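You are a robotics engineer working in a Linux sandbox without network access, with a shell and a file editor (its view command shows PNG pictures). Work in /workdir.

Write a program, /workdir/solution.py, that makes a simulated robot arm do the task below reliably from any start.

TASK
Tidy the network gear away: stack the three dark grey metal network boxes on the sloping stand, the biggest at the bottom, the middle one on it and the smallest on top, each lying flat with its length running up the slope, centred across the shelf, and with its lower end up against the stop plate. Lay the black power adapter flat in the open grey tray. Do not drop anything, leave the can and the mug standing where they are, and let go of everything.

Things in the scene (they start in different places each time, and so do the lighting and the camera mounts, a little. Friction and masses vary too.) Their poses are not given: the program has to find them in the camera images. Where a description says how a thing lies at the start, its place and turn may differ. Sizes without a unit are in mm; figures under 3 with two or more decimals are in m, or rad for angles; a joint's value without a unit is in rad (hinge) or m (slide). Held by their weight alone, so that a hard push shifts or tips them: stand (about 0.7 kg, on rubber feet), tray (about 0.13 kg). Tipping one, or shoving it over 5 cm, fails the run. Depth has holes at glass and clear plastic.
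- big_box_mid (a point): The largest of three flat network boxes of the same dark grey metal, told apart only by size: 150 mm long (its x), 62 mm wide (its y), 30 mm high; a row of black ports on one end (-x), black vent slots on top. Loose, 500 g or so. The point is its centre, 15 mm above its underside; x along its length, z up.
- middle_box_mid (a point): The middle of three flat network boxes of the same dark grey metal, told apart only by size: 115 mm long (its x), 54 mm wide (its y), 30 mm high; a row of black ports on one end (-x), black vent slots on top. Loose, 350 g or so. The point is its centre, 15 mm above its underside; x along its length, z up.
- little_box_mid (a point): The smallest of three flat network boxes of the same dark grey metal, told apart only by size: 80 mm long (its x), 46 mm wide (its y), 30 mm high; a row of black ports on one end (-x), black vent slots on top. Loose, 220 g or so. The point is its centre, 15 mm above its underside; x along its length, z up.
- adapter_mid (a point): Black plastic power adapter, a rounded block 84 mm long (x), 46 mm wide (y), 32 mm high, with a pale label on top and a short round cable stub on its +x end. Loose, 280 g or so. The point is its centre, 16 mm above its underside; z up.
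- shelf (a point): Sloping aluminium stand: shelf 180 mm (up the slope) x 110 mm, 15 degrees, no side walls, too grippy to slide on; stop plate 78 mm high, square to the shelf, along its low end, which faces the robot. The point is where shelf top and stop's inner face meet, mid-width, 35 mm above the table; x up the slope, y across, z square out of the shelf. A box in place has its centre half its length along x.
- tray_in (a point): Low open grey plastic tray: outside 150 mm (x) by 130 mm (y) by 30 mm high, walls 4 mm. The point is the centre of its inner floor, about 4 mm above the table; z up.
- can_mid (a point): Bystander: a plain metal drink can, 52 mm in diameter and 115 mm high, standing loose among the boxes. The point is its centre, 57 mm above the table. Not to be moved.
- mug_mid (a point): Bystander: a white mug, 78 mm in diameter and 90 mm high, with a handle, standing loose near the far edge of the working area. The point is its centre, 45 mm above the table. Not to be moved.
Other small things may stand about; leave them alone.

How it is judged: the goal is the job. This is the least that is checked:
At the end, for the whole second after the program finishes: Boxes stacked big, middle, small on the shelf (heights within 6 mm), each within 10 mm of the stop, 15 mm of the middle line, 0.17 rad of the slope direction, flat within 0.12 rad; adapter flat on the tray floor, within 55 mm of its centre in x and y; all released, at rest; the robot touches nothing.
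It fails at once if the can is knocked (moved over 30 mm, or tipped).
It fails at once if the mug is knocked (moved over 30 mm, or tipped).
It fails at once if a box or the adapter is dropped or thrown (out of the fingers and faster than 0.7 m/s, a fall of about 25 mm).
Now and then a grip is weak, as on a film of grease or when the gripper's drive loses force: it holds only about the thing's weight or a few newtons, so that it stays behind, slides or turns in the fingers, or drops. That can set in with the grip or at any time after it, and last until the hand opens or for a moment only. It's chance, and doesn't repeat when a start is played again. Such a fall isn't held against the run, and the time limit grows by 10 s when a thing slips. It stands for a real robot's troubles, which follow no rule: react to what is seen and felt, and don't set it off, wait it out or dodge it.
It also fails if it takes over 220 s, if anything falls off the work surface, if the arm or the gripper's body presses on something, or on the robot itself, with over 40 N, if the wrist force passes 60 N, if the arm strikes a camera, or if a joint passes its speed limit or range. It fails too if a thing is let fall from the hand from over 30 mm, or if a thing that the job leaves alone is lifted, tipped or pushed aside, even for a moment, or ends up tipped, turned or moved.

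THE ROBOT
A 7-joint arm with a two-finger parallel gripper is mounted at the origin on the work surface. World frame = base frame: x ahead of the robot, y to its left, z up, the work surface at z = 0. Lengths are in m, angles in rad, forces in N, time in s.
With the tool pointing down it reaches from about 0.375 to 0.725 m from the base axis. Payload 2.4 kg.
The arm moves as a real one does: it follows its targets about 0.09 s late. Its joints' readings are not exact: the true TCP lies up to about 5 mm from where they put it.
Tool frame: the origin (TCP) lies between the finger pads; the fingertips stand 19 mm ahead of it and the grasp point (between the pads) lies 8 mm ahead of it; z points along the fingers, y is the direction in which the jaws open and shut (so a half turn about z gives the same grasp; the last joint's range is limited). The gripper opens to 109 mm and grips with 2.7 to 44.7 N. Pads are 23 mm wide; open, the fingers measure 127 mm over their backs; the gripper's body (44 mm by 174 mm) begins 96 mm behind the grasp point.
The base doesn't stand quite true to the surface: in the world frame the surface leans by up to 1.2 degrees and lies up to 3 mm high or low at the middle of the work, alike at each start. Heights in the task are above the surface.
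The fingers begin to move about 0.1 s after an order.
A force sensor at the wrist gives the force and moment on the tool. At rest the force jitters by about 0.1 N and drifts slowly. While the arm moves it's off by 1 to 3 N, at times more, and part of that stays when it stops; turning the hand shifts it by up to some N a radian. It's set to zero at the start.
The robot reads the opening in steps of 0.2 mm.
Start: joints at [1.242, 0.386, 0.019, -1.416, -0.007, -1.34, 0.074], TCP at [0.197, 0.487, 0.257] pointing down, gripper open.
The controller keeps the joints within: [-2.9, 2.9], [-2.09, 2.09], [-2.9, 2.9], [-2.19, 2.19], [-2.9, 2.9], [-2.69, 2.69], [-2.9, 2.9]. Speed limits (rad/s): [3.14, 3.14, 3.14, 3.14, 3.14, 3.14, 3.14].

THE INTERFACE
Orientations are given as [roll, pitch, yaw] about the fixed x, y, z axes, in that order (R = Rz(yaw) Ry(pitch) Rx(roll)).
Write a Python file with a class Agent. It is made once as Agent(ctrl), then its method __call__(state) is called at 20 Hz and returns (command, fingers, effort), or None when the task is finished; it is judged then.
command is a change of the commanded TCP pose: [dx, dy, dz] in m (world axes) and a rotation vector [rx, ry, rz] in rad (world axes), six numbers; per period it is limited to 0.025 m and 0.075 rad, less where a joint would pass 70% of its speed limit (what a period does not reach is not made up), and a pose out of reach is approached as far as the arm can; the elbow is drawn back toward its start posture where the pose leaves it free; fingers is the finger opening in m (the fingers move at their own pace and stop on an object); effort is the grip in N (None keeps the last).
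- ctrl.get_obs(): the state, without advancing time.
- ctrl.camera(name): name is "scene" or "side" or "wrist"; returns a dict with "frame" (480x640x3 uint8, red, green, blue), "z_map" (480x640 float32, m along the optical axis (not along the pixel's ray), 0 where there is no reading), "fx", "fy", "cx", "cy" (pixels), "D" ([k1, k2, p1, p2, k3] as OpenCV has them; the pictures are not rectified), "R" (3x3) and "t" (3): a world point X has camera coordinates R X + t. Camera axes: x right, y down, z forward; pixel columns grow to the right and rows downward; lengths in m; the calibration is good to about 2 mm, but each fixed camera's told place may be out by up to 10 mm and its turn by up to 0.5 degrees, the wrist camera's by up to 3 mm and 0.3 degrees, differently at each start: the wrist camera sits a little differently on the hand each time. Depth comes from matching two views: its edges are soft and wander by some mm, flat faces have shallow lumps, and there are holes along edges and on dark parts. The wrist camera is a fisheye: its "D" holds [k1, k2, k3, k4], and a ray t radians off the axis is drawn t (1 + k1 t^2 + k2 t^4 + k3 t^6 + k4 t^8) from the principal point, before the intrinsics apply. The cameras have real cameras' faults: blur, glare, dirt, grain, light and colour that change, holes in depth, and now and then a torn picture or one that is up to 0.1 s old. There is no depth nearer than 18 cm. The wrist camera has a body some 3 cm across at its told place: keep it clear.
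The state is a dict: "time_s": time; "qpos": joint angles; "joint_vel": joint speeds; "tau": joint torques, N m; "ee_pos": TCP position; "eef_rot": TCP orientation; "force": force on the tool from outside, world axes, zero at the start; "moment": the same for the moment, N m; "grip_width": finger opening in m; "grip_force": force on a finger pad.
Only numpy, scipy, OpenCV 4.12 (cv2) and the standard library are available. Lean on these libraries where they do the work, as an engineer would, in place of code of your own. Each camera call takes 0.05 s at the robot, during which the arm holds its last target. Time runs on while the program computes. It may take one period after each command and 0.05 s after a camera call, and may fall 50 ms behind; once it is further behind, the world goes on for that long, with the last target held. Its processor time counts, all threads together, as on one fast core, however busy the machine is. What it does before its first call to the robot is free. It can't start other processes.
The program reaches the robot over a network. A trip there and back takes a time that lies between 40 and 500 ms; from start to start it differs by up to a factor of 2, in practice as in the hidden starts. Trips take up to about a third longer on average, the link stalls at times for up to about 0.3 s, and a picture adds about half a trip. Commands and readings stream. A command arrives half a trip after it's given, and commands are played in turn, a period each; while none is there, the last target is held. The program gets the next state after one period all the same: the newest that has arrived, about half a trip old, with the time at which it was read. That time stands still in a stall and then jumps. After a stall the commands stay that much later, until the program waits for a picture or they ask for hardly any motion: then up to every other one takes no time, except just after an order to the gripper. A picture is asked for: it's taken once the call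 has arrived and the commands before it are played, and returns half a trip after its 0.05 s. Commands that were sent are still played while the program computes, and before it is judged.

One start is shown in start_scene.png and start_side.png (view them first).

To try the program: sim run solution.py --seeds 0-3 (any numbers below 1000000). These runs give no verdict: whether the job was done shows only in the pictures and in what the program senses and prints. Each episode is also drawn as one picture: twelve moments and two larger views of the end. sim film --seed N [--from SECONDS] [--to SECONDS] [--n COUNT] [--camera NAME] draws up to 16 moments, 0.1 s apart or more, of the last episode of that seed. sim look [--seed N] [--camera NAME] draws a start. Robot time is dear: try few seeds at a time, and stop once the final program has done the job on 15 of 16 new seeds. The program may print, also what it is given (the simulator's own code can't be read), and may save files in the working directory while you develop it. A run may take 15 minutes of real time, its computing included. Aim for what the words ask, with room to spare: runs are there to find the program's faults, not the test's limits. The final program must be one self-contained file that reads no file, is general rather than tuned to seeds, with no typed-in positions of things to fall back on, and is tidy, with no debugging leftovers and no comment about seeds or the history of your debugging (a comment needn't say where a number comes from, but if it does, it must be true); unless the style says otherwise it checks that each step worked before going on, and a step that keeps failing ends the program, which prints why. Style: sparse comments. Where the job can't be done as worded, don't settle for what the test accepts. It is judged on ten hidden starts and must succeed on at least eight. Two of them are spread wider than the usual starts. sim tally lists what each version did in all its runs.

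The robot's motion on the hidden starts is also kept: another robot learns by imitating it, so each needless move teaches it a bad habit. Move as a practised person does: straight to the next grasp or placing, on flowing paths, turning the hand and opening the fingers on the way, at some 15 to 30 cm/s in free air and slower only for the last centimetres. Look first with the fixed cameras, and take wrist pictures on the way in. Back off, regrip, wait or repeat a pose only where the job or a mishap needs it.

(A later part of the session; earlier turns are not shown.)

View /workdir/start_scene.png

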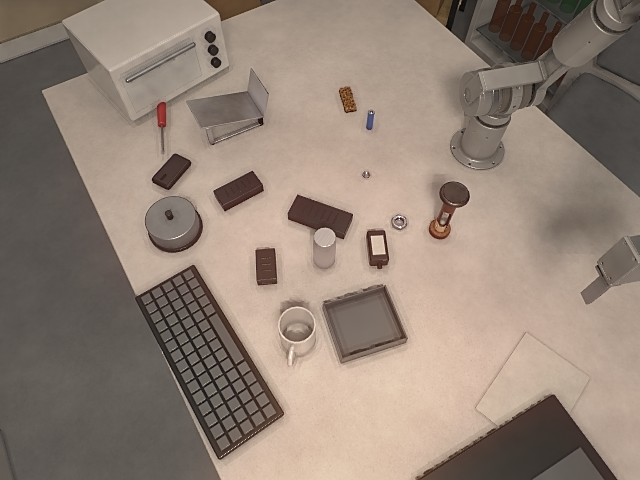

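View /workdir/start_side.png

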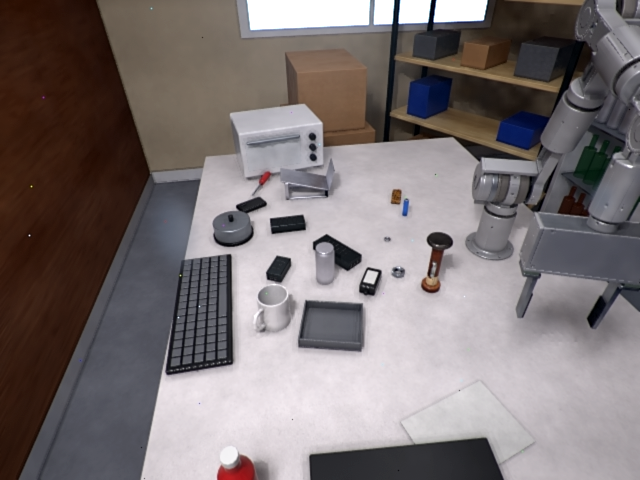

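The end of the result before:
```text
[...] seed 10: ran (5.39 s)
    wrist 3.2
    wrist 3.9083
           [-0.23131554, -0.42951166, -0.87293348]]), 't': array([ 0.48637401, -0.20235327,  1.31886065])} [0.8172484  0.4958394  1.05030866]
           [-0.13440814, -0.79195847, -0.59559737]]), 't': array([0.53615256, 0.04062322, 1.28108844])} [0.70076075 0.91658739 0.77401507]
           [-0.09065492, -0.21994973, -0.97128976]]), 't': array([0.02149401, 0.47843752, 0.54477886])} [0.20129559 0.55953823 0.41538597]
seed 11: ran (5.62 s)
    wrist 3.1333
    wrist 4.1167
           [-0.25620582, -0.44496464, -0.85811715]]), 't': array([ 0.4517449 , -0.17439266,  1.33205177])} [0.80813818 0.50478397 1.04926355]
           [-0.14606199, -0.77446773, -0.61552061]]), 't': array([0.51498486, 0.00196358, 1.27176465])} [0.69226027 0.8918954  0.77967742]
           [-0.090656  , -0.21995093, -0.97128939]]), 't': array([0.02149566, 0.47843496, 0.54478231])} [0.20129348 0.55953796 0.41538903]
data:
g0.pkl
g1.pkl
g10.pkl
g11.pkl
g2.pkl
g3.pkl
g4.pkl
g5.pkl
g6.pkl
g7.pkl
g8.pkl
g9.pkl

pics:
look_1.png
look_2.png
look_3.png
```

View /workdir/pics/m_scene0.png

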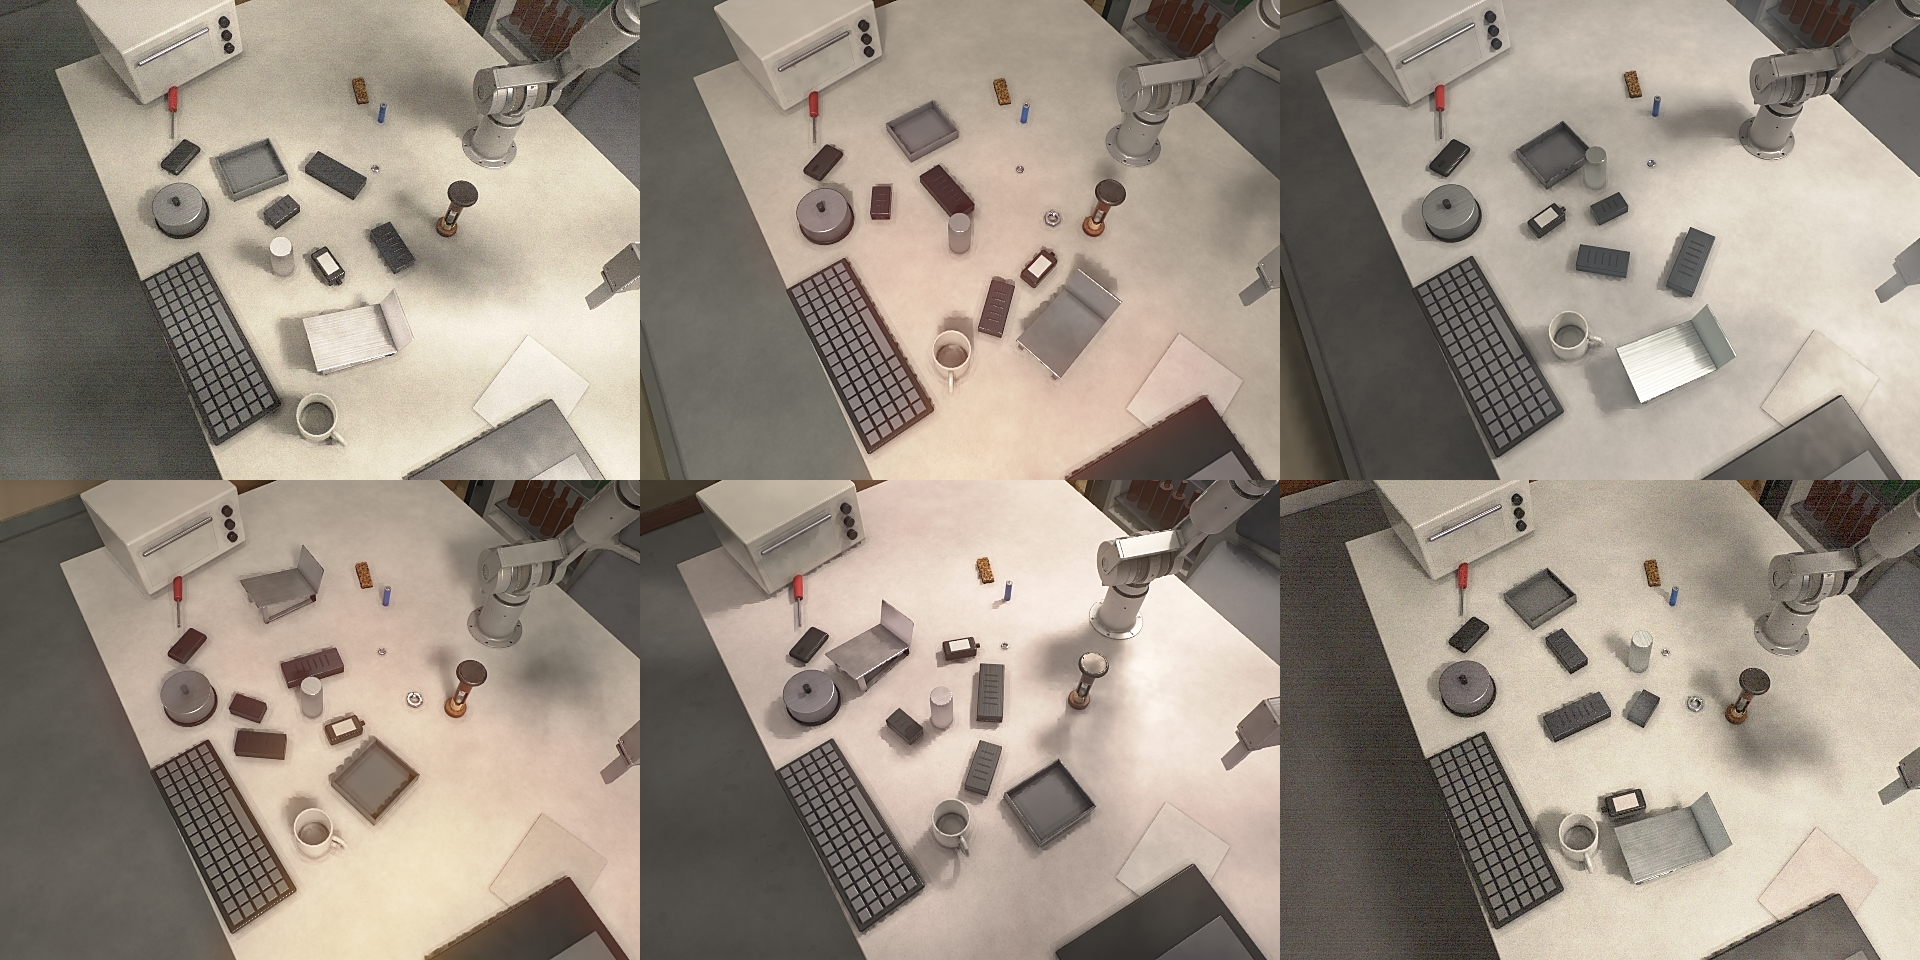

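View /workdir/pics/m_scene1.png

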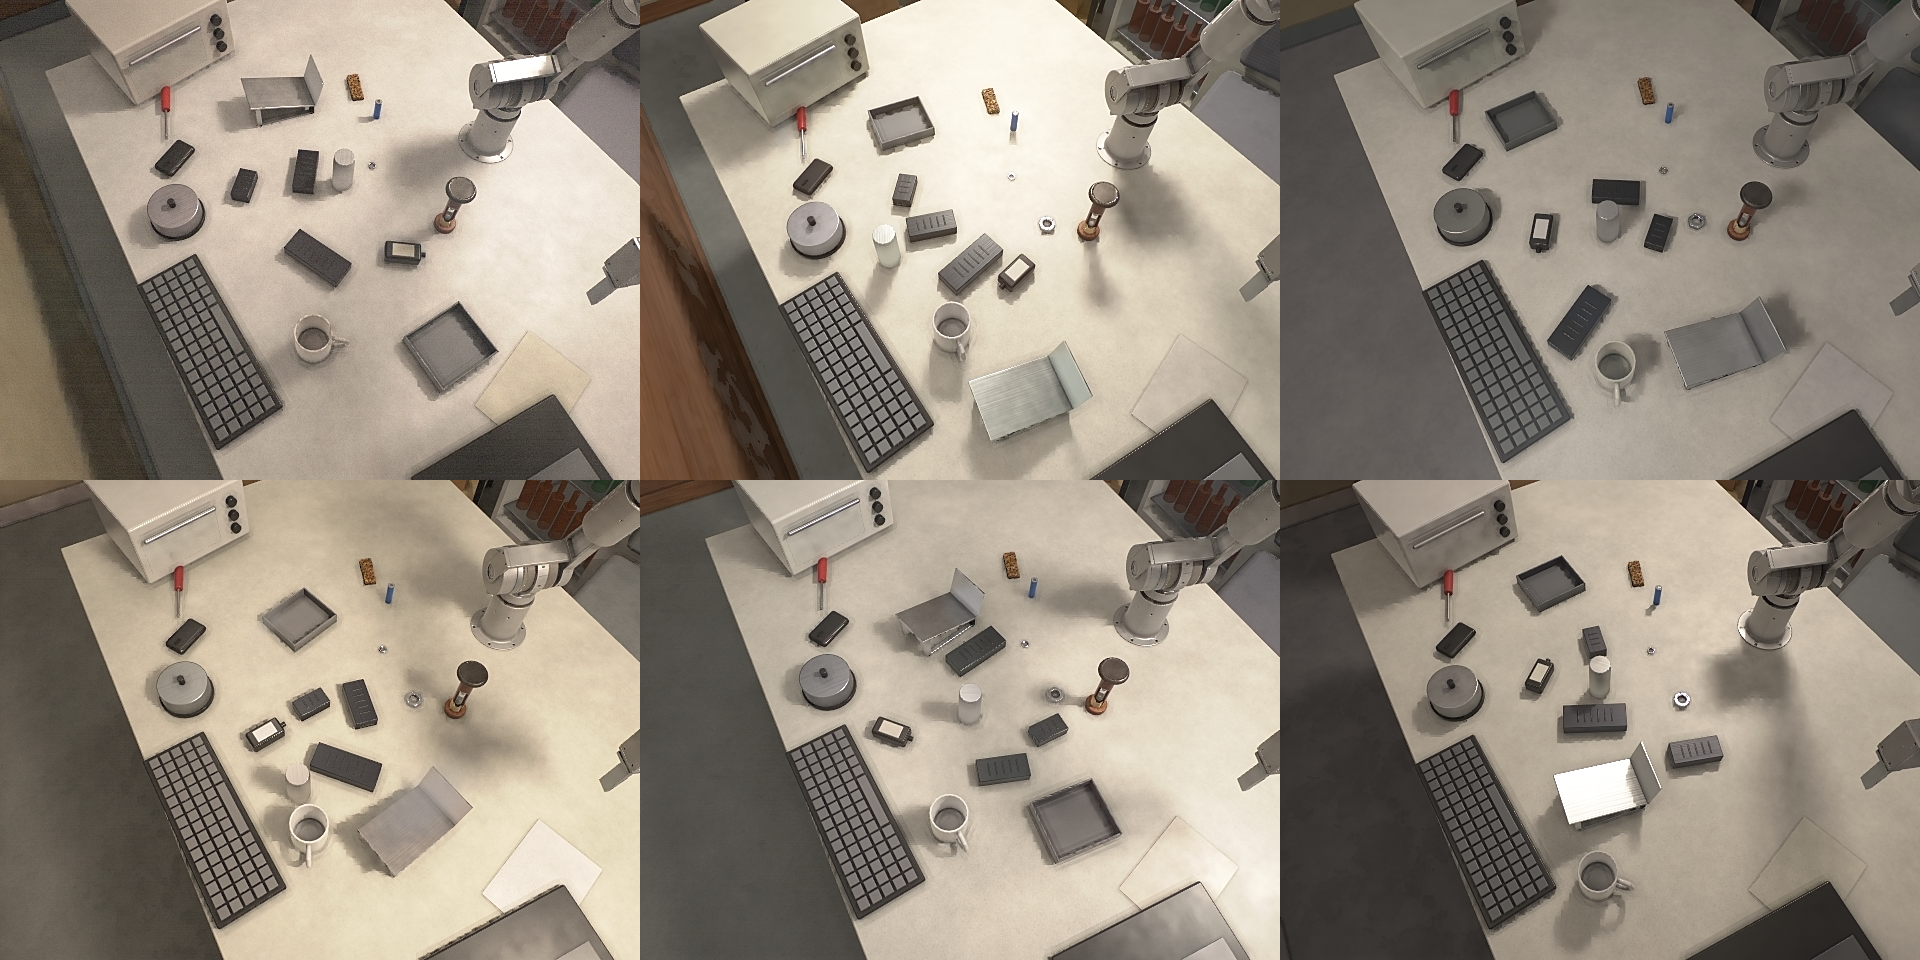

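```bash
cd /workdir; cat > v1.py <<'E'
import pickle,cv2,numpy as np
def cloud(c,fish=False):
    K=np.array([[c['fx'],0,c['cx']],[0,c['fy'],c['cy']],[0,0,1.]])
    uv=np.stack(np.meshgrid(np.arange(640.),np.arange(480.)),-1).reshape(-1,1,2)
    n=(cv2.fisheye.undistortPoints(uv,K,np.array(c['D'])) if fish else cv2.undistortPoints(uv,K,np.array(c['D']))).reshape(-1,2)
    z=c['z_map'].ravel()
    P=(np.c_[n*z[:,None],z]-c['t'])@c['R']
    return P,z>0
def plane(P):
    m=(P[:,0]>.2)&(P[:,0]<.8)&(abs(P[:,1])<.5)&(abs(P[:,2])<.03)
    Q=P[m];A=np.c_[Q[:,0]-.5,Q[:,1],np.ones(len(Q))];k=np.ones(len(Q),bool)
    for t in (.01,.006,.004,.004):
        c=np.linalg.lstsq(A[k],Q[k,2],rcond=None)[0];r=Q[:,2]-A@c;k=abs(r)<t
    return c,r[abs(r)<.01].std()
if __name__=='__main__':
  rows=[]
  for i in range(12):
    d=pickle.load(open(f'data/g{i}.pkl','rb'));row=[]
    for n in ['scene','side','wrist']:
        c=d[n][0];P,ok=cloud(c,n=='wrist');pl,s=plane(P[ok]);print(i,n,pl.round(4),round(s,4),ok.mean().round(2), np.median(abs(c['z_map']-d[n][1]['z_map'])[ok.reshape(480,640)]))
        h=P[:,2]-np.c_[P[:,0]-.5,P[:,1],np.ones(len(P))]@pl
        im=cv2.applyColorMap(np.clip((h+.01)/.09*255,0,255).astype('u1').reshape(480,640),cv2.COLORMAP_TURBO);im[~ok.reshape(480,640)]=0
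        row.append(im)
    if i in(0,11): rows.append(np.hstack(row))
    if i==11: rows.append(np.hstack([d[n][0]['frame'][...,::-1] for n in ['scene','side','wrist']]))
  cv2.imwrite('pics/a.png',np.vstack(rows))
E
python3 v1.py
```

View /workdir/pics/a.png

```text
0 scene [-0.0189 -0.0053  0.0049] 0.0029 0.95 0.0031181574
0 side [-0.0206 -0.0082 -0.0048] 0.0027 0.85 0.0046313405
0 wrist [-0.0186 -0.0163 -0.0007] 0.002 0.22 0.0017553344
1 scene [-0.0112 -0.0147 -0.0041] 0.0028 0.95 0.0031193197
1 side [-0.0129 -0.02    0.0072] 0.0027 0.86 0.0042381585
1 wrist [-0.0176 -0.0152  0.0008] 0.0022 0.23 0.0016285181
2 scene [-0.0116 -0.007  -0.0053] 0.0027 0.95 0.002921462
2 side [-0.0173 -0.0136 -0.0018] 0.0028 0.81 0.004616022
2 wrist [-0.0169 -0.0168  0.0015] 0.002 0.23 0.0016616881
3 scene [-0.013  -0.0036 -0.0068] 0.0029 0.95 0.0031569004
3 side [-0.0066 -0.0089 -0.0065] 0.0029 0.85 0.0048645735
3 wrist [-0.0125 -0.0195  0.0027] 0.0022 0.24 0.0016184449
4 scene [-0.0185 -0.0107  0.0099] 0.0029 0.94 0.003096342
4 side [-0.0183 -0.0078 -0.009 ] 0.0029 0.84 0.0047209263
4 wrist [-0.0125 -0.0302  0.0045] 0.0024 0.23 0.0016265213
5 scene [-0.0171 -0.0152  0.0053] 0.0028 0.95 0.0030975342
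5 side [-0.0119 -0.0082 -0.0036] 0.003 0.77 0.006828904
5 wrist [-0.0139 -0.0159 -0.001 ] 0.002 0.23 0.0016201735
6 scene [-0.0109 -0.0104  0.002 ] 0.0029 0.95 0.0029468536
6 side [-0.0081 -0.012   0.0021] 0.0028 0.84 0.0037913322
6 wrist [-0.0102 -0.016   0.0046] 0.0027 0.23 0.0016304553
7 scene [-0.0091 -0.0178  0.0014] 0.0028 0.93 0.0029826164
7 side [-0.0168 -0.0156  0.0066] 0.0029 0.87 0.003541261
7 wrist [-0.0127 -0.0171  0.003 ] 0.0019 0.23 0.0016141087
8 scene [-0.0184 -0.0099 -0.0006] 0.0028 0.95 0.0029941797
8 side [-0.0132 -0.0116  0.0015] 0.0028 0.84 0.004752338
8 wrist [-0.014  -0.0187  0.0024] 0.0021 0.23 0.001616478
9 scene [-0.0104 -0.0056 -0.0014] 0.0028 0.95 0.003043294
9 side [-0.0169 -0.005  -0.0161] 0.0029 0.85 0.004795909
9 wrist [-0.0128 -0.0136  0.0005] 0.0021 0.23 0.0016147494
10 scene [-0.0096 -0.0074  0.0011] 0.0029 0.95 0.003047347
10 side [-0.018  -0.0061 -0.0036] 0.0029 0.85 0.004929304
10 wrist [-0.0129 -0.0236  0.0022] 0.0027 0.23 0.0016227663
11 scene [-0.0172 -0.0134  0.0006] 0.0028 0.95 0.0030976534
11 side [-0.0134 -0.0098  0.0059] 0.0029 0.81 0.0052855313
11 wrist [-0.0112 -0.0183  0.0012] 0.002 0.23 0.0016365647
```

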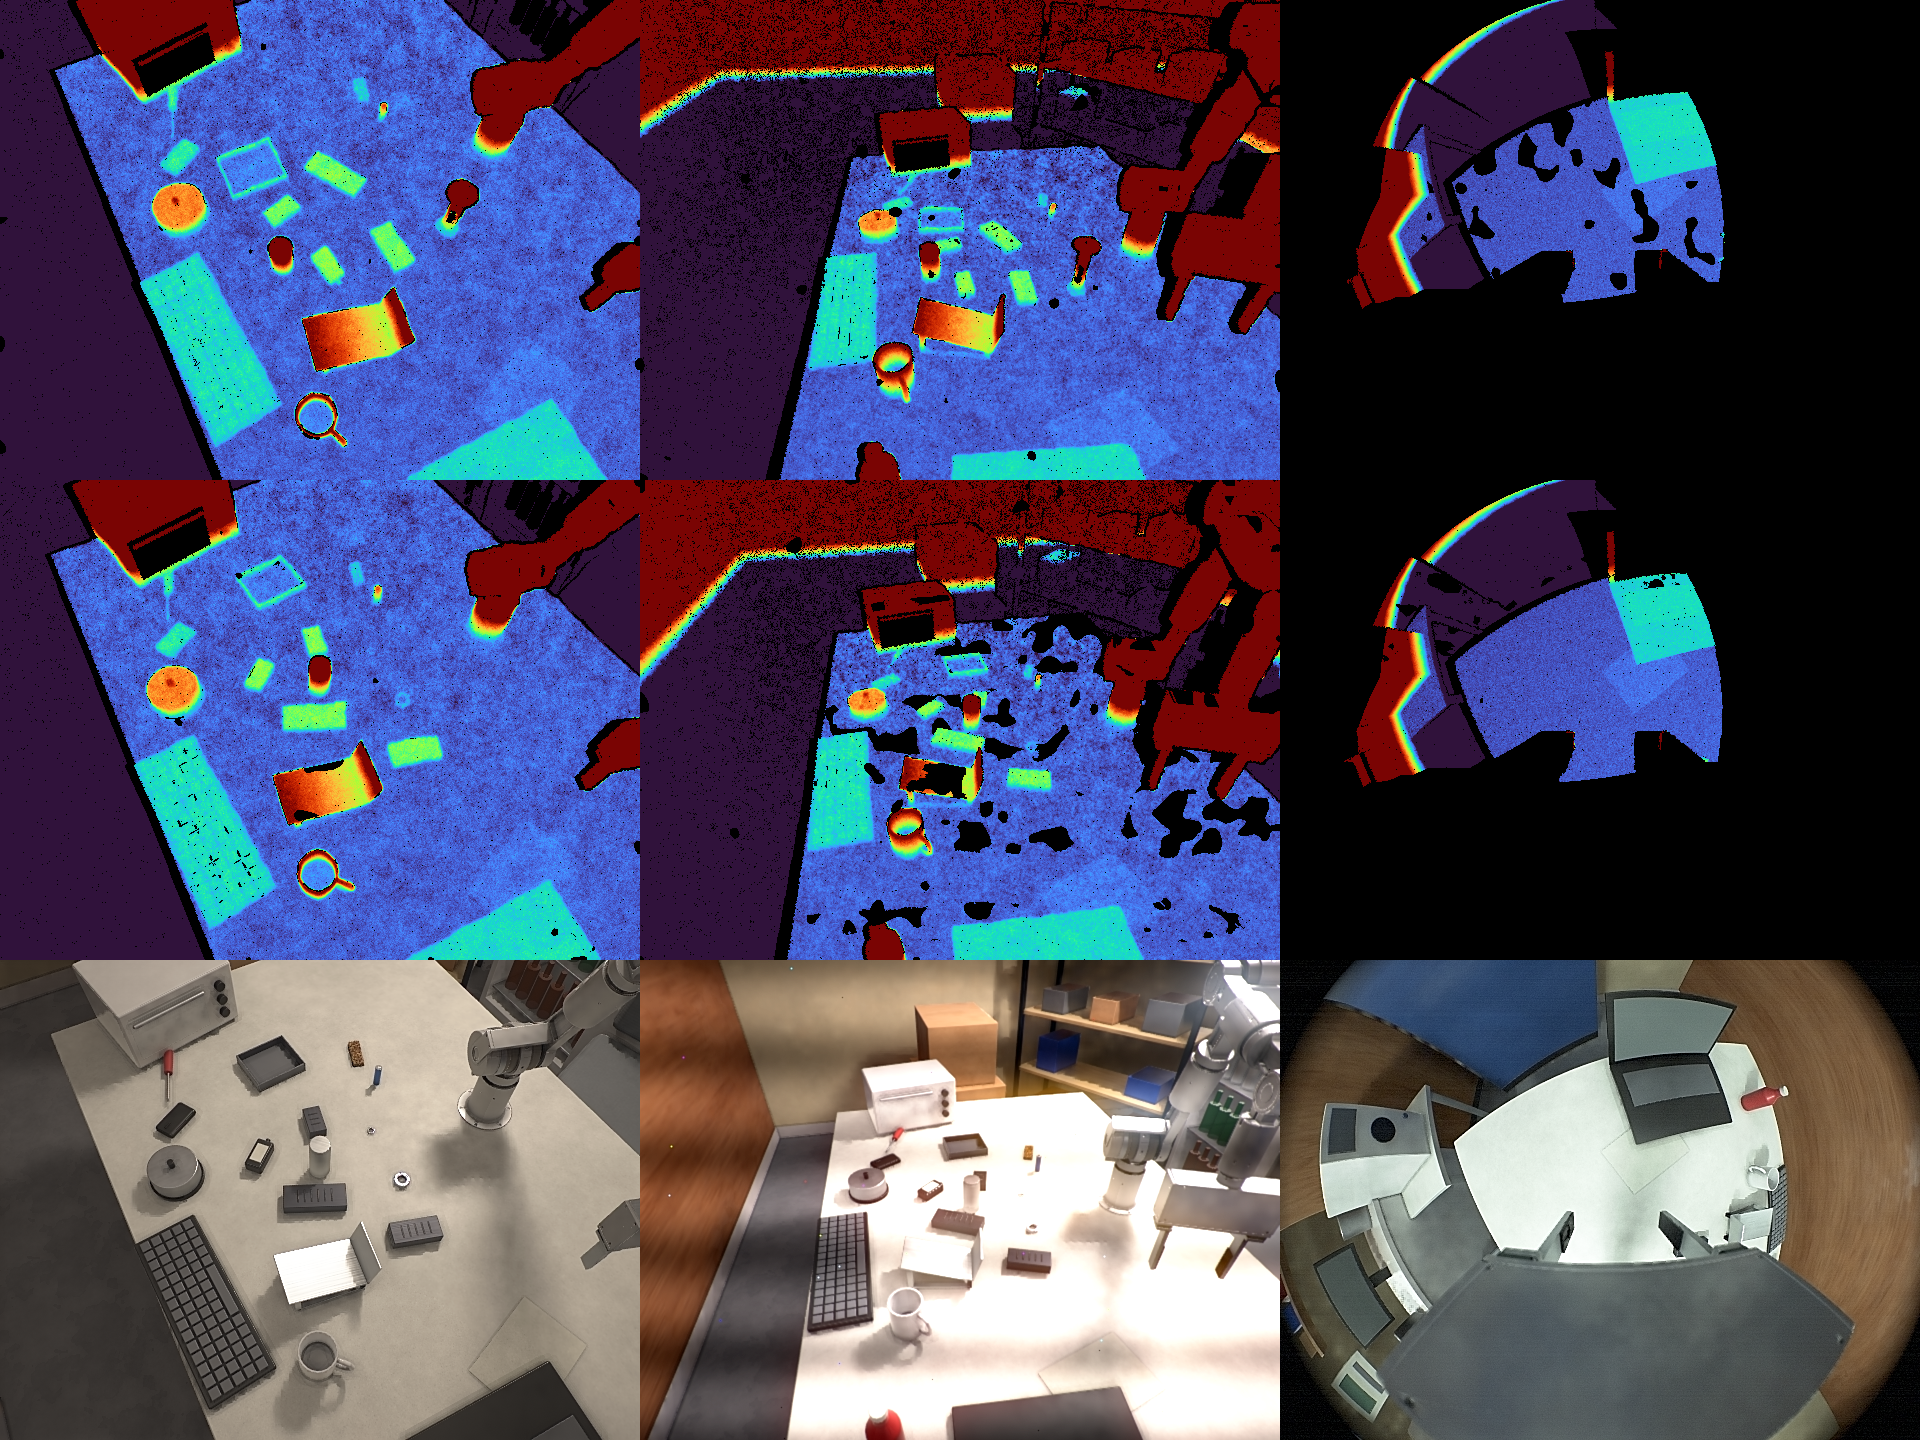

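```bash
cd /workdir; cat > p1.py <<'E'
"""Stack three network boxes on the sloping stand and lay the adapter in the tray.

Poses are 4x4 matrices in the base frame, turned so that the table is level.
"""
import cv2
import numpy as np
from scipy import ndimage
from scipy.optimize import least_squares
from scipy.spatial.transform import Rotation

cv2.setNumThreads(1)

BOXES = ("big box", "middle box", "little box")
SIZE = {
    "big box": np.array([0.150, 0.062, 0.030]),
    "middle box": np.array([0.115, 0.054, 0.030]),
    "little box": np.array([0.080, 0.046, 0.030]),
    "adapter": np.array([0.084, 0.046, 0.032]),
}
TRAY = np.array([0.150, 0.130, 0.030])
TRAY_FLOOR = 0.004
SLOPE = np.radians(15)
SHELF_LENGTH, SHELF_WIDTH, SHELF_FOOT, STOP_HEIGHT = 0.180, 0.110, 0.035, 0.078

CELL = 0.004
GRID_ORIGIN = np.array([0.10, -0.64])
GRID_SHAPE = (190, 320)
GRID_XY = GRID_ORIGIN + CELL * (np.moveaxis(np.indices(GRID_SHAPE), 0, -1) + 0.5)
GRID_RADIUS = np.linalg.norm(GRID_XY, axis=-1)


class Failure(Exception):
    pass


# ---------------------------------------------------------------- geometry

def pose(xyz=(0, 0, 0), roll=0.0, pitch=0.0, yaw=0.0):
    T = np.eye(4)
    T[:3, :3] = Rotation.from_euler("xyz", [roll, pitch, yaw]).as_matrix()
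    T[:3, 3] = xyz
    return T


def moved(T, offset):
    T = T.copy()
    T[:3, 3] += offset
    return T


def to_local(T, points):
    return (points - T[:3, 3]) @ T[:3, :3]


def to_world(T, points):
    return points @ T[:3, :3].T + T[:3, 3]


def yaw_of(T):
    return np.arctan2(T[1, 0], T[0, 0])


def wrap(angle, period=2 * np.pi):
    return (angle + period / 2) % period - period / 2


def box_distance(points, half):
    """Signed distance to a centred rectangle or cuboid."""
    q = np.abs(points) - half
    return np.linalg.norm(np.maximum(q, 0), axis=-1) + np.minimum(q.max(axis=-1), 0)


def shelf_pose(x, y, yaw, table=0.0):
    return pose((x, y, table + SHELF_FOOT), pitch=-SLOPE, yaw=yaw)


# -------------------------------------------------------------- perception

class View:
    """One picture with its depth as a point cloud."""

    def __init__(self, shot, fisheye):
        self.fisheye = fisheye
        self.K = np.array([[shot["fx"], 0, shot["cx"]], [0, shot["fy"], shot["cy"]], [0, 0, 1]])
        self.D = np.asarray(shot["D"], float)
        self.camera = np.eye(4)
        self.camera[:3, :3] = np.transpose(shot["R"])
        self.camera[:3, 3] = -self.camera[:3, :3] @ shot["t"]
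        self.grey = cv2.cvtColor(shot["frame"], cv2.COLOR_RGB2GRAY).astype(np.float32)
        depth = cv2.medianBlur(shot["z_map"], 3)
        rows, cols = np.nonzero((depth > 0) & (depth < (0.6 if fisheye else 1.9)))
        pixels = np.stack([cols, rows], axis=-1).astype(float)[:, None]
        if len(pixels) < 2000:
            raise Failure("a camera gives no depth")
        lens = cv2.fisheye if fisheye else cv2
        rays = lens.undistortPoints(pixels, self.K, self.D)[:, 0]
        points = to_world(self.camera, np.c_[rays, np.ones(len(rays))] * depth[rows, cols, None])
        keep = (np.abs(points[:, :2] - GRID_XY.mean(axis=(0, 1))) < CELL * np.array(GRID_SHAPE) / 2).all(axis=1)
        self.points = points[keep]
        self.shade = self.grey[rows, cols][keep]
        self.table = 0.0

    @property
    def eye(self):
        return self.camera[:3, 3]

    def transform(self, T):
        self.camera = T @ self.camera
        self.points = to_world(T, self.points)

    def table_plane(self):
        """A point of the table and its normal."""
        low = self.points[np.abs(self.points[:, 2]) < 0.035][::5]
        if len(low) < 200:
            raise Failure("a camera does not see the table")
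        near = low[np.abs(low[:, 2] - np.percentile(low[:, 2], 35)) < 0.012]
        for band in (0.008, 0.005, 0.004, 0.004):
            centre, normal = fit_plane(near)
            near = low[np.abs((low - centre) @ normal) < band]
        return centre, normal

    def level(self):
        """Turn the view about its eye until the table is level, and note the table's height."""
        centre, normal = self.table_plane()
        T = levelling(normal)
        T[:3, 3] = self.eye - T[:3, :3] @ self.eye
        self.transform(T)
        self.table = to_world(T, centre)[2]

    def project(self, points):
        lens = cv2.fisheye if self.fisheye else cv2
        local = to_local(self.camera, points.reshape(-1, 1, 3))
        pixels = lens.projectPoints(local, np.zeros(3), np.zeros(3), self.K, self.D)[0]
        return pixels.reshape(points.shape[:-1] + (2,))


def fit_plane(points):
    centre = points.mean(axis=0)
    normal = np.linalg.eigh(np.cov(points.T))[1][:, 0]
    return centre, normal * np.sign(normal[2])


def levelling(normal):
    T = np.eye(4)
    T[:3, :3] = Rotation.align_vectors([0, 0, 1], normal)[0].as_matrix()
    return T


def cells_of(points):
    index = np.floor((points[:, :2] - GRID_ORIGIN) / CELL).astype(int)
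    return tuple(np.clip(index, 0, np.array(GRID_SHAPE) - 1).T)


def height_map(points):
    """Highest point of each cell, NaN where nothing was seen."""
    heights = np.full(GRID_SHAPE, -np.inf)
    np.maximum.at(heights, cells_of(points), points[:, 2])
    return np.where(np.isfinite(heights), heights, np.nan)


def votes(heights, low, high, inside=1.0, outside=-1.0):
    within = (heights > low) & (heights < high)
    return np.where(np.isnan(heights), 0, np.where(within, inside, outside)).astype(np.float32)


def match_shape(layers, radius, yaws, count=1):
    """Best (score, x, y, yaw) for a shape given as pairs of a vote map and a region test."""
    n = int(radius / CELL) + 1
    offsets = CELL * (np.moveaxis(np.indices((2 * n + 1, 2 * n + 1)), 0, -1) - n)
    scores = []
    for yaw in yaws:
        local = offsets @ pose(yaw=yaw)[:2, :2]
        scores.append(sum(cv2.filter2D(vote, -1, region(local).astype(np.float32), borderType=cv2.BORDER_CONSTANT)
                          for vote, region in layers))
    scores = np.array(scores)
    best = np.where((GRID_RADIUS > 0.25) & (GRID_RADIUS < 0.80), scores.max(axis=0), -np.inf)
    found = []
    for _ in range(count):
        i, j = np.unravel_index(best.argmax(), GRID_SHAPE)
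        found.append((best[i, j] * CELL ** 2, *GRID_XY[i, j], yaws[scores[:, i, j].argmax()]))
        best[np.linalg.norm(GRID_XY - GRID_XY[i, j], axis=-1) < 0.05] = -np.inf
    return found


def find_stand(heights):
    run = SHELF_LENGTH * np.cos(SLOPE)
    half = np.array([run, SHELF_WIDTH]) / 2
    layers = [(votes(heights, 0.04, 0.13, -1, 0), lambda p: np.abs(box_distance(p - [half[0] - 0.012, 0], half + [0.012, 0]) - 0.012) < 0.006),
              (votes(heights, 0.045, 0.125), lambda p: box_distance(p + [0.014, 0], [0.008, half[1]]) < 0)]
    for x in run * np.array([1, 3, 5, 7]) / 8:
        z = SHELF_FOOT + x * np.tan(SLOPE)
        layers.append((votes(heights, z - 0.010, z + 0.012),
                       lambda p, x=x: box_distance(p - [x, 0], [run / 8, half[1]]) < 0))
    score, x, y, yaw = match_shape(layers, 0.21, np.radians(np.arange(-90, 91, 7.5)))[0]
    return score / (run * SHELF_WIDTH), shelf_pose(x, y, yaw)


def find_tray(heights):
    half = TRAY[:2] / 2 - 0.002
    layers = [(votes(heights, 0.012, 0.040), lambda p: np.abs(box_distance(p, half)) < 0.004),
              (votes(heights, 0.014, 1.0, -0.5, 0),
               lambda p: (box_distance(p, half) < 0.018) & (np.abs(box_distance(p, half)) > 0.010))]
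    score, x, y, yaw = match_shape(layers, 0.12, np.radians(np.arange(0, 180, 4)))[0]
    return score / (4 * half.sum() * 0.008), pose((x, y, TRAY_FLOOR), yaw=yaw)


def find_blocks(heights, size, count):
    half = size[:2] / 2
    layers = [(votes(heights, 0.022, 0.041), lambda p: box_distance(p, half) < 0),
              (votes(heights, 0.018, 0.041, -1.5, 0), lambda p: np.abs(box_distance(p, half) - 0.010) < 0.006)]
    found = match_shape(layers, np.hypot(*half) + 0.016, np.radians(np.arange(0, 180, 7.5)), count)
    return [(score / (size[0] * size[1]), pose((x, y, size[2] / 2), yaw=yaw)) for score, x, y, yaw in found]


def label_contrast(view, T, size):
    """Brightness of the middle of a block's top over that of its dark parts."""
    local = to_local(T, view.points)
    top = (local[:, 2] > 0) & (box_distance(local, size / 2) < 0.006)
    middle = top & (box_distance(local[:, :2], [0.018, 0.010]) < 0)
    if middle.sum() < 5:
        return 1.0
    return np.median(view.shade[middle]) / (np.percentile(view.shade[top], 20) + 5)
E
cat > t1.py <<'E'
from p1 import *
import pickle,time
ims=[]
for i in range(12):
    d=pickle.load(open(f'data/g{i}.pkl','rb'));t=time.process_time()
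    v=View(d['scene'][0],False);v.transform(levelling(np.array([.014,.0107,1])));v.level();v.transform(pose((0,0,-v.table)))
    H=height_map(v.points);t1=time.process_time()
    im=cv2.applyColorMap(np.clip((np.nan_to_num(H)+.01)/.16*255,0,255).astype('u1'),cv2.COLORMAP_TURBO);im[np.isnan(H)]=0
    im=cv2.resize(im,None,fx=2,fy=2,interpolation=0)
    def dr(T,sz,c=(0,0,0)):
        P=to_world(T,np.array([[1,1,0],[1,-1,0],[-1,-1,0],[-1,1,0]])*sz/2+c)
        cv2.polylines(im,[((P[:,:2]-GRID_ORIGIN)/CELL*2)[:,::-1].astype('i4')],True,(255,255,255))
    s,T=find_stand(H);dr(T,np.array([.18,.11,0]),(.09,0,0));print(i,'stand %.2f'%s,T[:2,3].round(3),'r %.3f yaw %.2f rel %.2f'%(np.hypot(*T[:2,3]),yaw_of(T),yaw_of(T)-np.arctan2(T[1,3],T[0,3])),end=' ')
    s,T=find_tray(H);dr(T,TRAY);print('tray %.2f'%s,T[:2,3].round(3))
    for n,k in zip(BOXES,(2,3,5)):
        f=find_blocks(H,SIZE[n],k);print('   ',n,[('%.2f r%.2f c%.1f'%(s,np.hypot(*T[:2,3]),label_contrast(v,T,SIZE[n]))) for s,T in f])
        for s,T in f[:1+(k==5)]:dr(T,SIZE[n])
    print('   t',t1-t,time.process_time()-t1, 'hourglass',np.nanmax(H[np.linalg.norm(GRID_XY-[.25,.12],axis=-1)<.07]))
    ims.append(im)
cv2.imwrite('pics/a.png',np.vstack([np.hstack(ims[k:k+3]) for k in range(0,12,3)]))
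a=[cv2.resize(pickle.load(open(f'data/g{i}.pkl','rb'))['side'][0]['frame'][130:350,470:640,::-1],None,fx=4,fy=4,interpolation=2) for i in(7,11,1)]
cv2.imwrite('pics/b.png',np.hstack(a))
E
OMP_NUM_THREADS=1 python3 t1.py
```

View /workdir/pics/a.png

View /workdir/pics/b.png

```text
0 stand 1.03 [0.514 0.286] r 0.588 yaw -0.26 rel -0.77 tray 0.80 [ 0.586 -0.242]
    big box ['0.88 r0.43 c1.1', '0.50 r0.41 c1.0']
    middle box ['0.93 r0.42 c1.1', '0.66 r0.41 c1.1', '0.47 r0.45 c1.1']
    little box ['0.90 r0.59 c1.2', '0.89 r0.56 c3.3', '0.49 r0.42 c1.0', '0.37 r0.46 c1.1', '0.36 r0.41 c1.0']
   t 0.08022506899999998 1.391332034 hourglass 0.17170478814513934
1 stand 1.05 [0.398 0.302] r 0.500 yaw 0.26 rel -0.39 tray 0.80 [ 0.47  -0.318]
    big box ['0.90 r0.52 c1.0', '0.33 r0.60 c1.0']
    middle box ['0.88 r0.60 c1.0', '0.62 r0.53 c1.0', '0.42 r0.51 c1.0']
    little box ['0.88 r0.46 c3.2', '0.83 r0.69 c1.0', '0.74 r0.59 c1.0', '0.39 r0.51 c1.0', '0.31 r0.54 c1.0']
   t 0.0648187950000001 1.356354998 hourglass 0.1720775258275059
2 stand 1.00 [0.486 0.35 ] r 0.599 yaw -0.13 rel -0.76 tray 0.80 [ 0.51  -0.234]
    big box ['0.89 r0.43 c1.0', '0.42 r0.56 c1.0']
    middle box ['0.90 r0.56 c1.0', '0.73 r0.45 c1.0', '0.53 r0.40 c1.1']
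    little box ['0.89 r0.62 c3.0', '0.88 r0.48 c1.0', '0.61 r0.57 c1.0', '0.41 r0.39 c1.0', '0.40 r0.47 c1.0']
   t 0.06042286699999977 1.3678068739999998 hourglass 0.011361286051856347
3 stand 0.89 [ 0.358 -0.374] r 0.518 yaw 0.00 rel 0.81 tray 0.81 [0.518 0.206]
    big box ['0.85 r0.51 c1.1', '0.43 r0.69 c1.0']
    middle box ['0.94 r0.70 c1.0', '0.59 r0.52 c1.1', '0.34 r0.51 c2.5']
    little box ['0.90 r0.52 c2.5', '0.88 r0.69 c1.0', '0.57 r0.69 c1.0', '0.42 r0.55 c1.1', '0.33 r0.45 c1.1']
   t 0.06197551599999951 1.3754651310000003 hourglass 0.1728254371590273
4 stand 1.00 [ 0.542 -0.25 ] r 0.597 yaw 0.26 rel 0.69 tray 0.86 [0.47 0.31]
    big box ['0.91 r0.43 c1.1', '0.41 r0.56 c1.1']
    middle box ['0.92 r0.58 c1.1', '0.77 r0.44 c1.1', '0.59 r0.40 c1.1']
    little box ['0.88 r0.65 c1.1', '0.84 r0.44 c3.4', '0.69 r0.59 c1.1', '0.44 r0.40 c1.1', '0.42 r0.45 c1.1']
   t 0.05761005799999985 1.3758705219999996 hourglass 0.1722698105579083
5 stand 1.06 [0.49  0.346] r 0.600 yaw -0.13 rel -0.75 tray 0.82 [ 0.53  -0.386]
    big box ['0.92 r0.60 c1.1', '0.46 r0.58 c1.1']
    middle box ['0.88 r0.58 c1.1', '0.62 r0.62 c1.1', '0.39 r0.57 c1.1']
    little box ['0.95 r0.64 c3.6', '0.88 r0.45 c1.2', '0.51 r0.57 c1.2', '0.39 r0.65 c1.1', '0.34 r0.57 c1.1']
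   t 0.06997129300000005 1.421974733999999 hourglass 0.17239393046460044
6 stand 0.94 [ 0.342 -0.362] r 0.498 yaw -0.26 rel 0.55 tray 0.74 [0.426 0.39 ]
    big box ['0.91 r0.57 c1.0', '0.46 r0.49 c1.1']
    middle box ['0.91 r0.50 c1.1', '0.69 r0.57 c1.0', '0.43 r0.58 c1.0']
    little box ['0.88 r0.65 c1.0', '0.87 r0.42 c2.6', '0.62 r0.50 c1.1', '0.40 r0.49 c1.0', '0.33 r0.56 c1.0']
   t 0.06490503499999889 1.4656172959999996 hourglass 0.17161638193499892
7 stand 1.04 [0.546 0.394] r 0.673 yaw -0.26 rel -0.89 tray 0.71 [ 0.462 -0.394]
    big box ['0.89 r0.55 c1.2', '0.41 r0.59 c1.3']
    middle box ['0.88 r0.57 c1.4', '0.68 r0.56 c1.2', '0.41 r0.51 c1.2']
    little box ['0.88 r0.49 c3.1', '0.88 r0.60 c1.2', '0.58 r0.59 c1.4', '0.33 r0.49 c1.2', '0.33 r0.58 c1.1']
   t 0.06684214500000074 1.5396512789999992 hourglass 0.17092881444620983
8 stand 1.02 [0.39 0.37] r 0.538 yaw -0.26 rel -1.02 tray 0.80 [ 0.546 -0.406]
    big box ['0.92 r0.70 c0.9', '0.39 r0.45 c0.9']
    middle box ['0.83 r0.45 c0.9', '0.68 r0.71 c0.9', '0.46 r0.67 c0.9']
    little box ['0.91 r0.65 c3.7', '0.87 r0.42 c1.0', '0.49 r0.44 c0.9', '0.36 r0.48 c1.0', '0.32 r0.66 c0.9']
   t 0.06797721399999901 1.5168921350000009 hourglass 0.1721318544230055
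9 stand 1.04 [0.43  0.326] r 0.540 yaw 0.13 rel -0.52 tray 0.78 [ 0.446 -0.27 ]
    big box ['0.90 r0.57 c1.0', '0.51 r0.44 c1.0']
    middle box ['0.94 r0.44 c1.0', '0.62 r0.56 c1.0', '0.33 r0.59 c1.0']
    little box ['0.90 r0.67 c3.3', '0.87 r0.54 c1.1', '0.57 r0.45 c1.0', '0.37 r0.43 c1.0', '0.37 r0.57 c1.0']
   t 0.06430535500000012 1.5060697199999993 hourglass 0.17303630642795456
10 stand 0.98 [ 0.398 -0.254] r 0.472 yaw 0.26 rel 0.83 tray 0.90 [0.454 0.358]
    big box ['0.93 r0.45 c1.0', '0.42 r0.56 c1.0']
    middle box ['0.88 r0.57 c1.0', '0.68 r0.46 c1.0', '0.40 r0.42 c1.0']
    little box ['0.89 r0.42 c1.0', '0.89 r0.71 c3.2', '0.48 r0.55 c1.0', '0.36 r0.50 c1.0', '0.33 r0.41 c1.0']
   t 0.07138432200000011 1.5534008140000015 hourglass 0.17108389465778456
11 stand 0.91 [0.526 0.202] r 0.563 yaw -0.13 rel -0.50 tray 0.78 [ 0.434 -0.418]
    big box ['0.89 r0.53 c1.3', '0.44 r0.42 c1.4']
    middle box ['0.90 r0.43 c1.4', '0.66 r0.55 c1.3', '0.49 r0.46 c1.3']
    little box ['0.87 r0.62 c3.7', '0.81 r0.46 c1.3', '0.54 r0.44 c1.5', '0.41 r0.49 c1.1', '0.35 r0.57 c1.2']
   t 0.0706627229999981 1.5983795750000027 hourglass 0.010360450377096372
```

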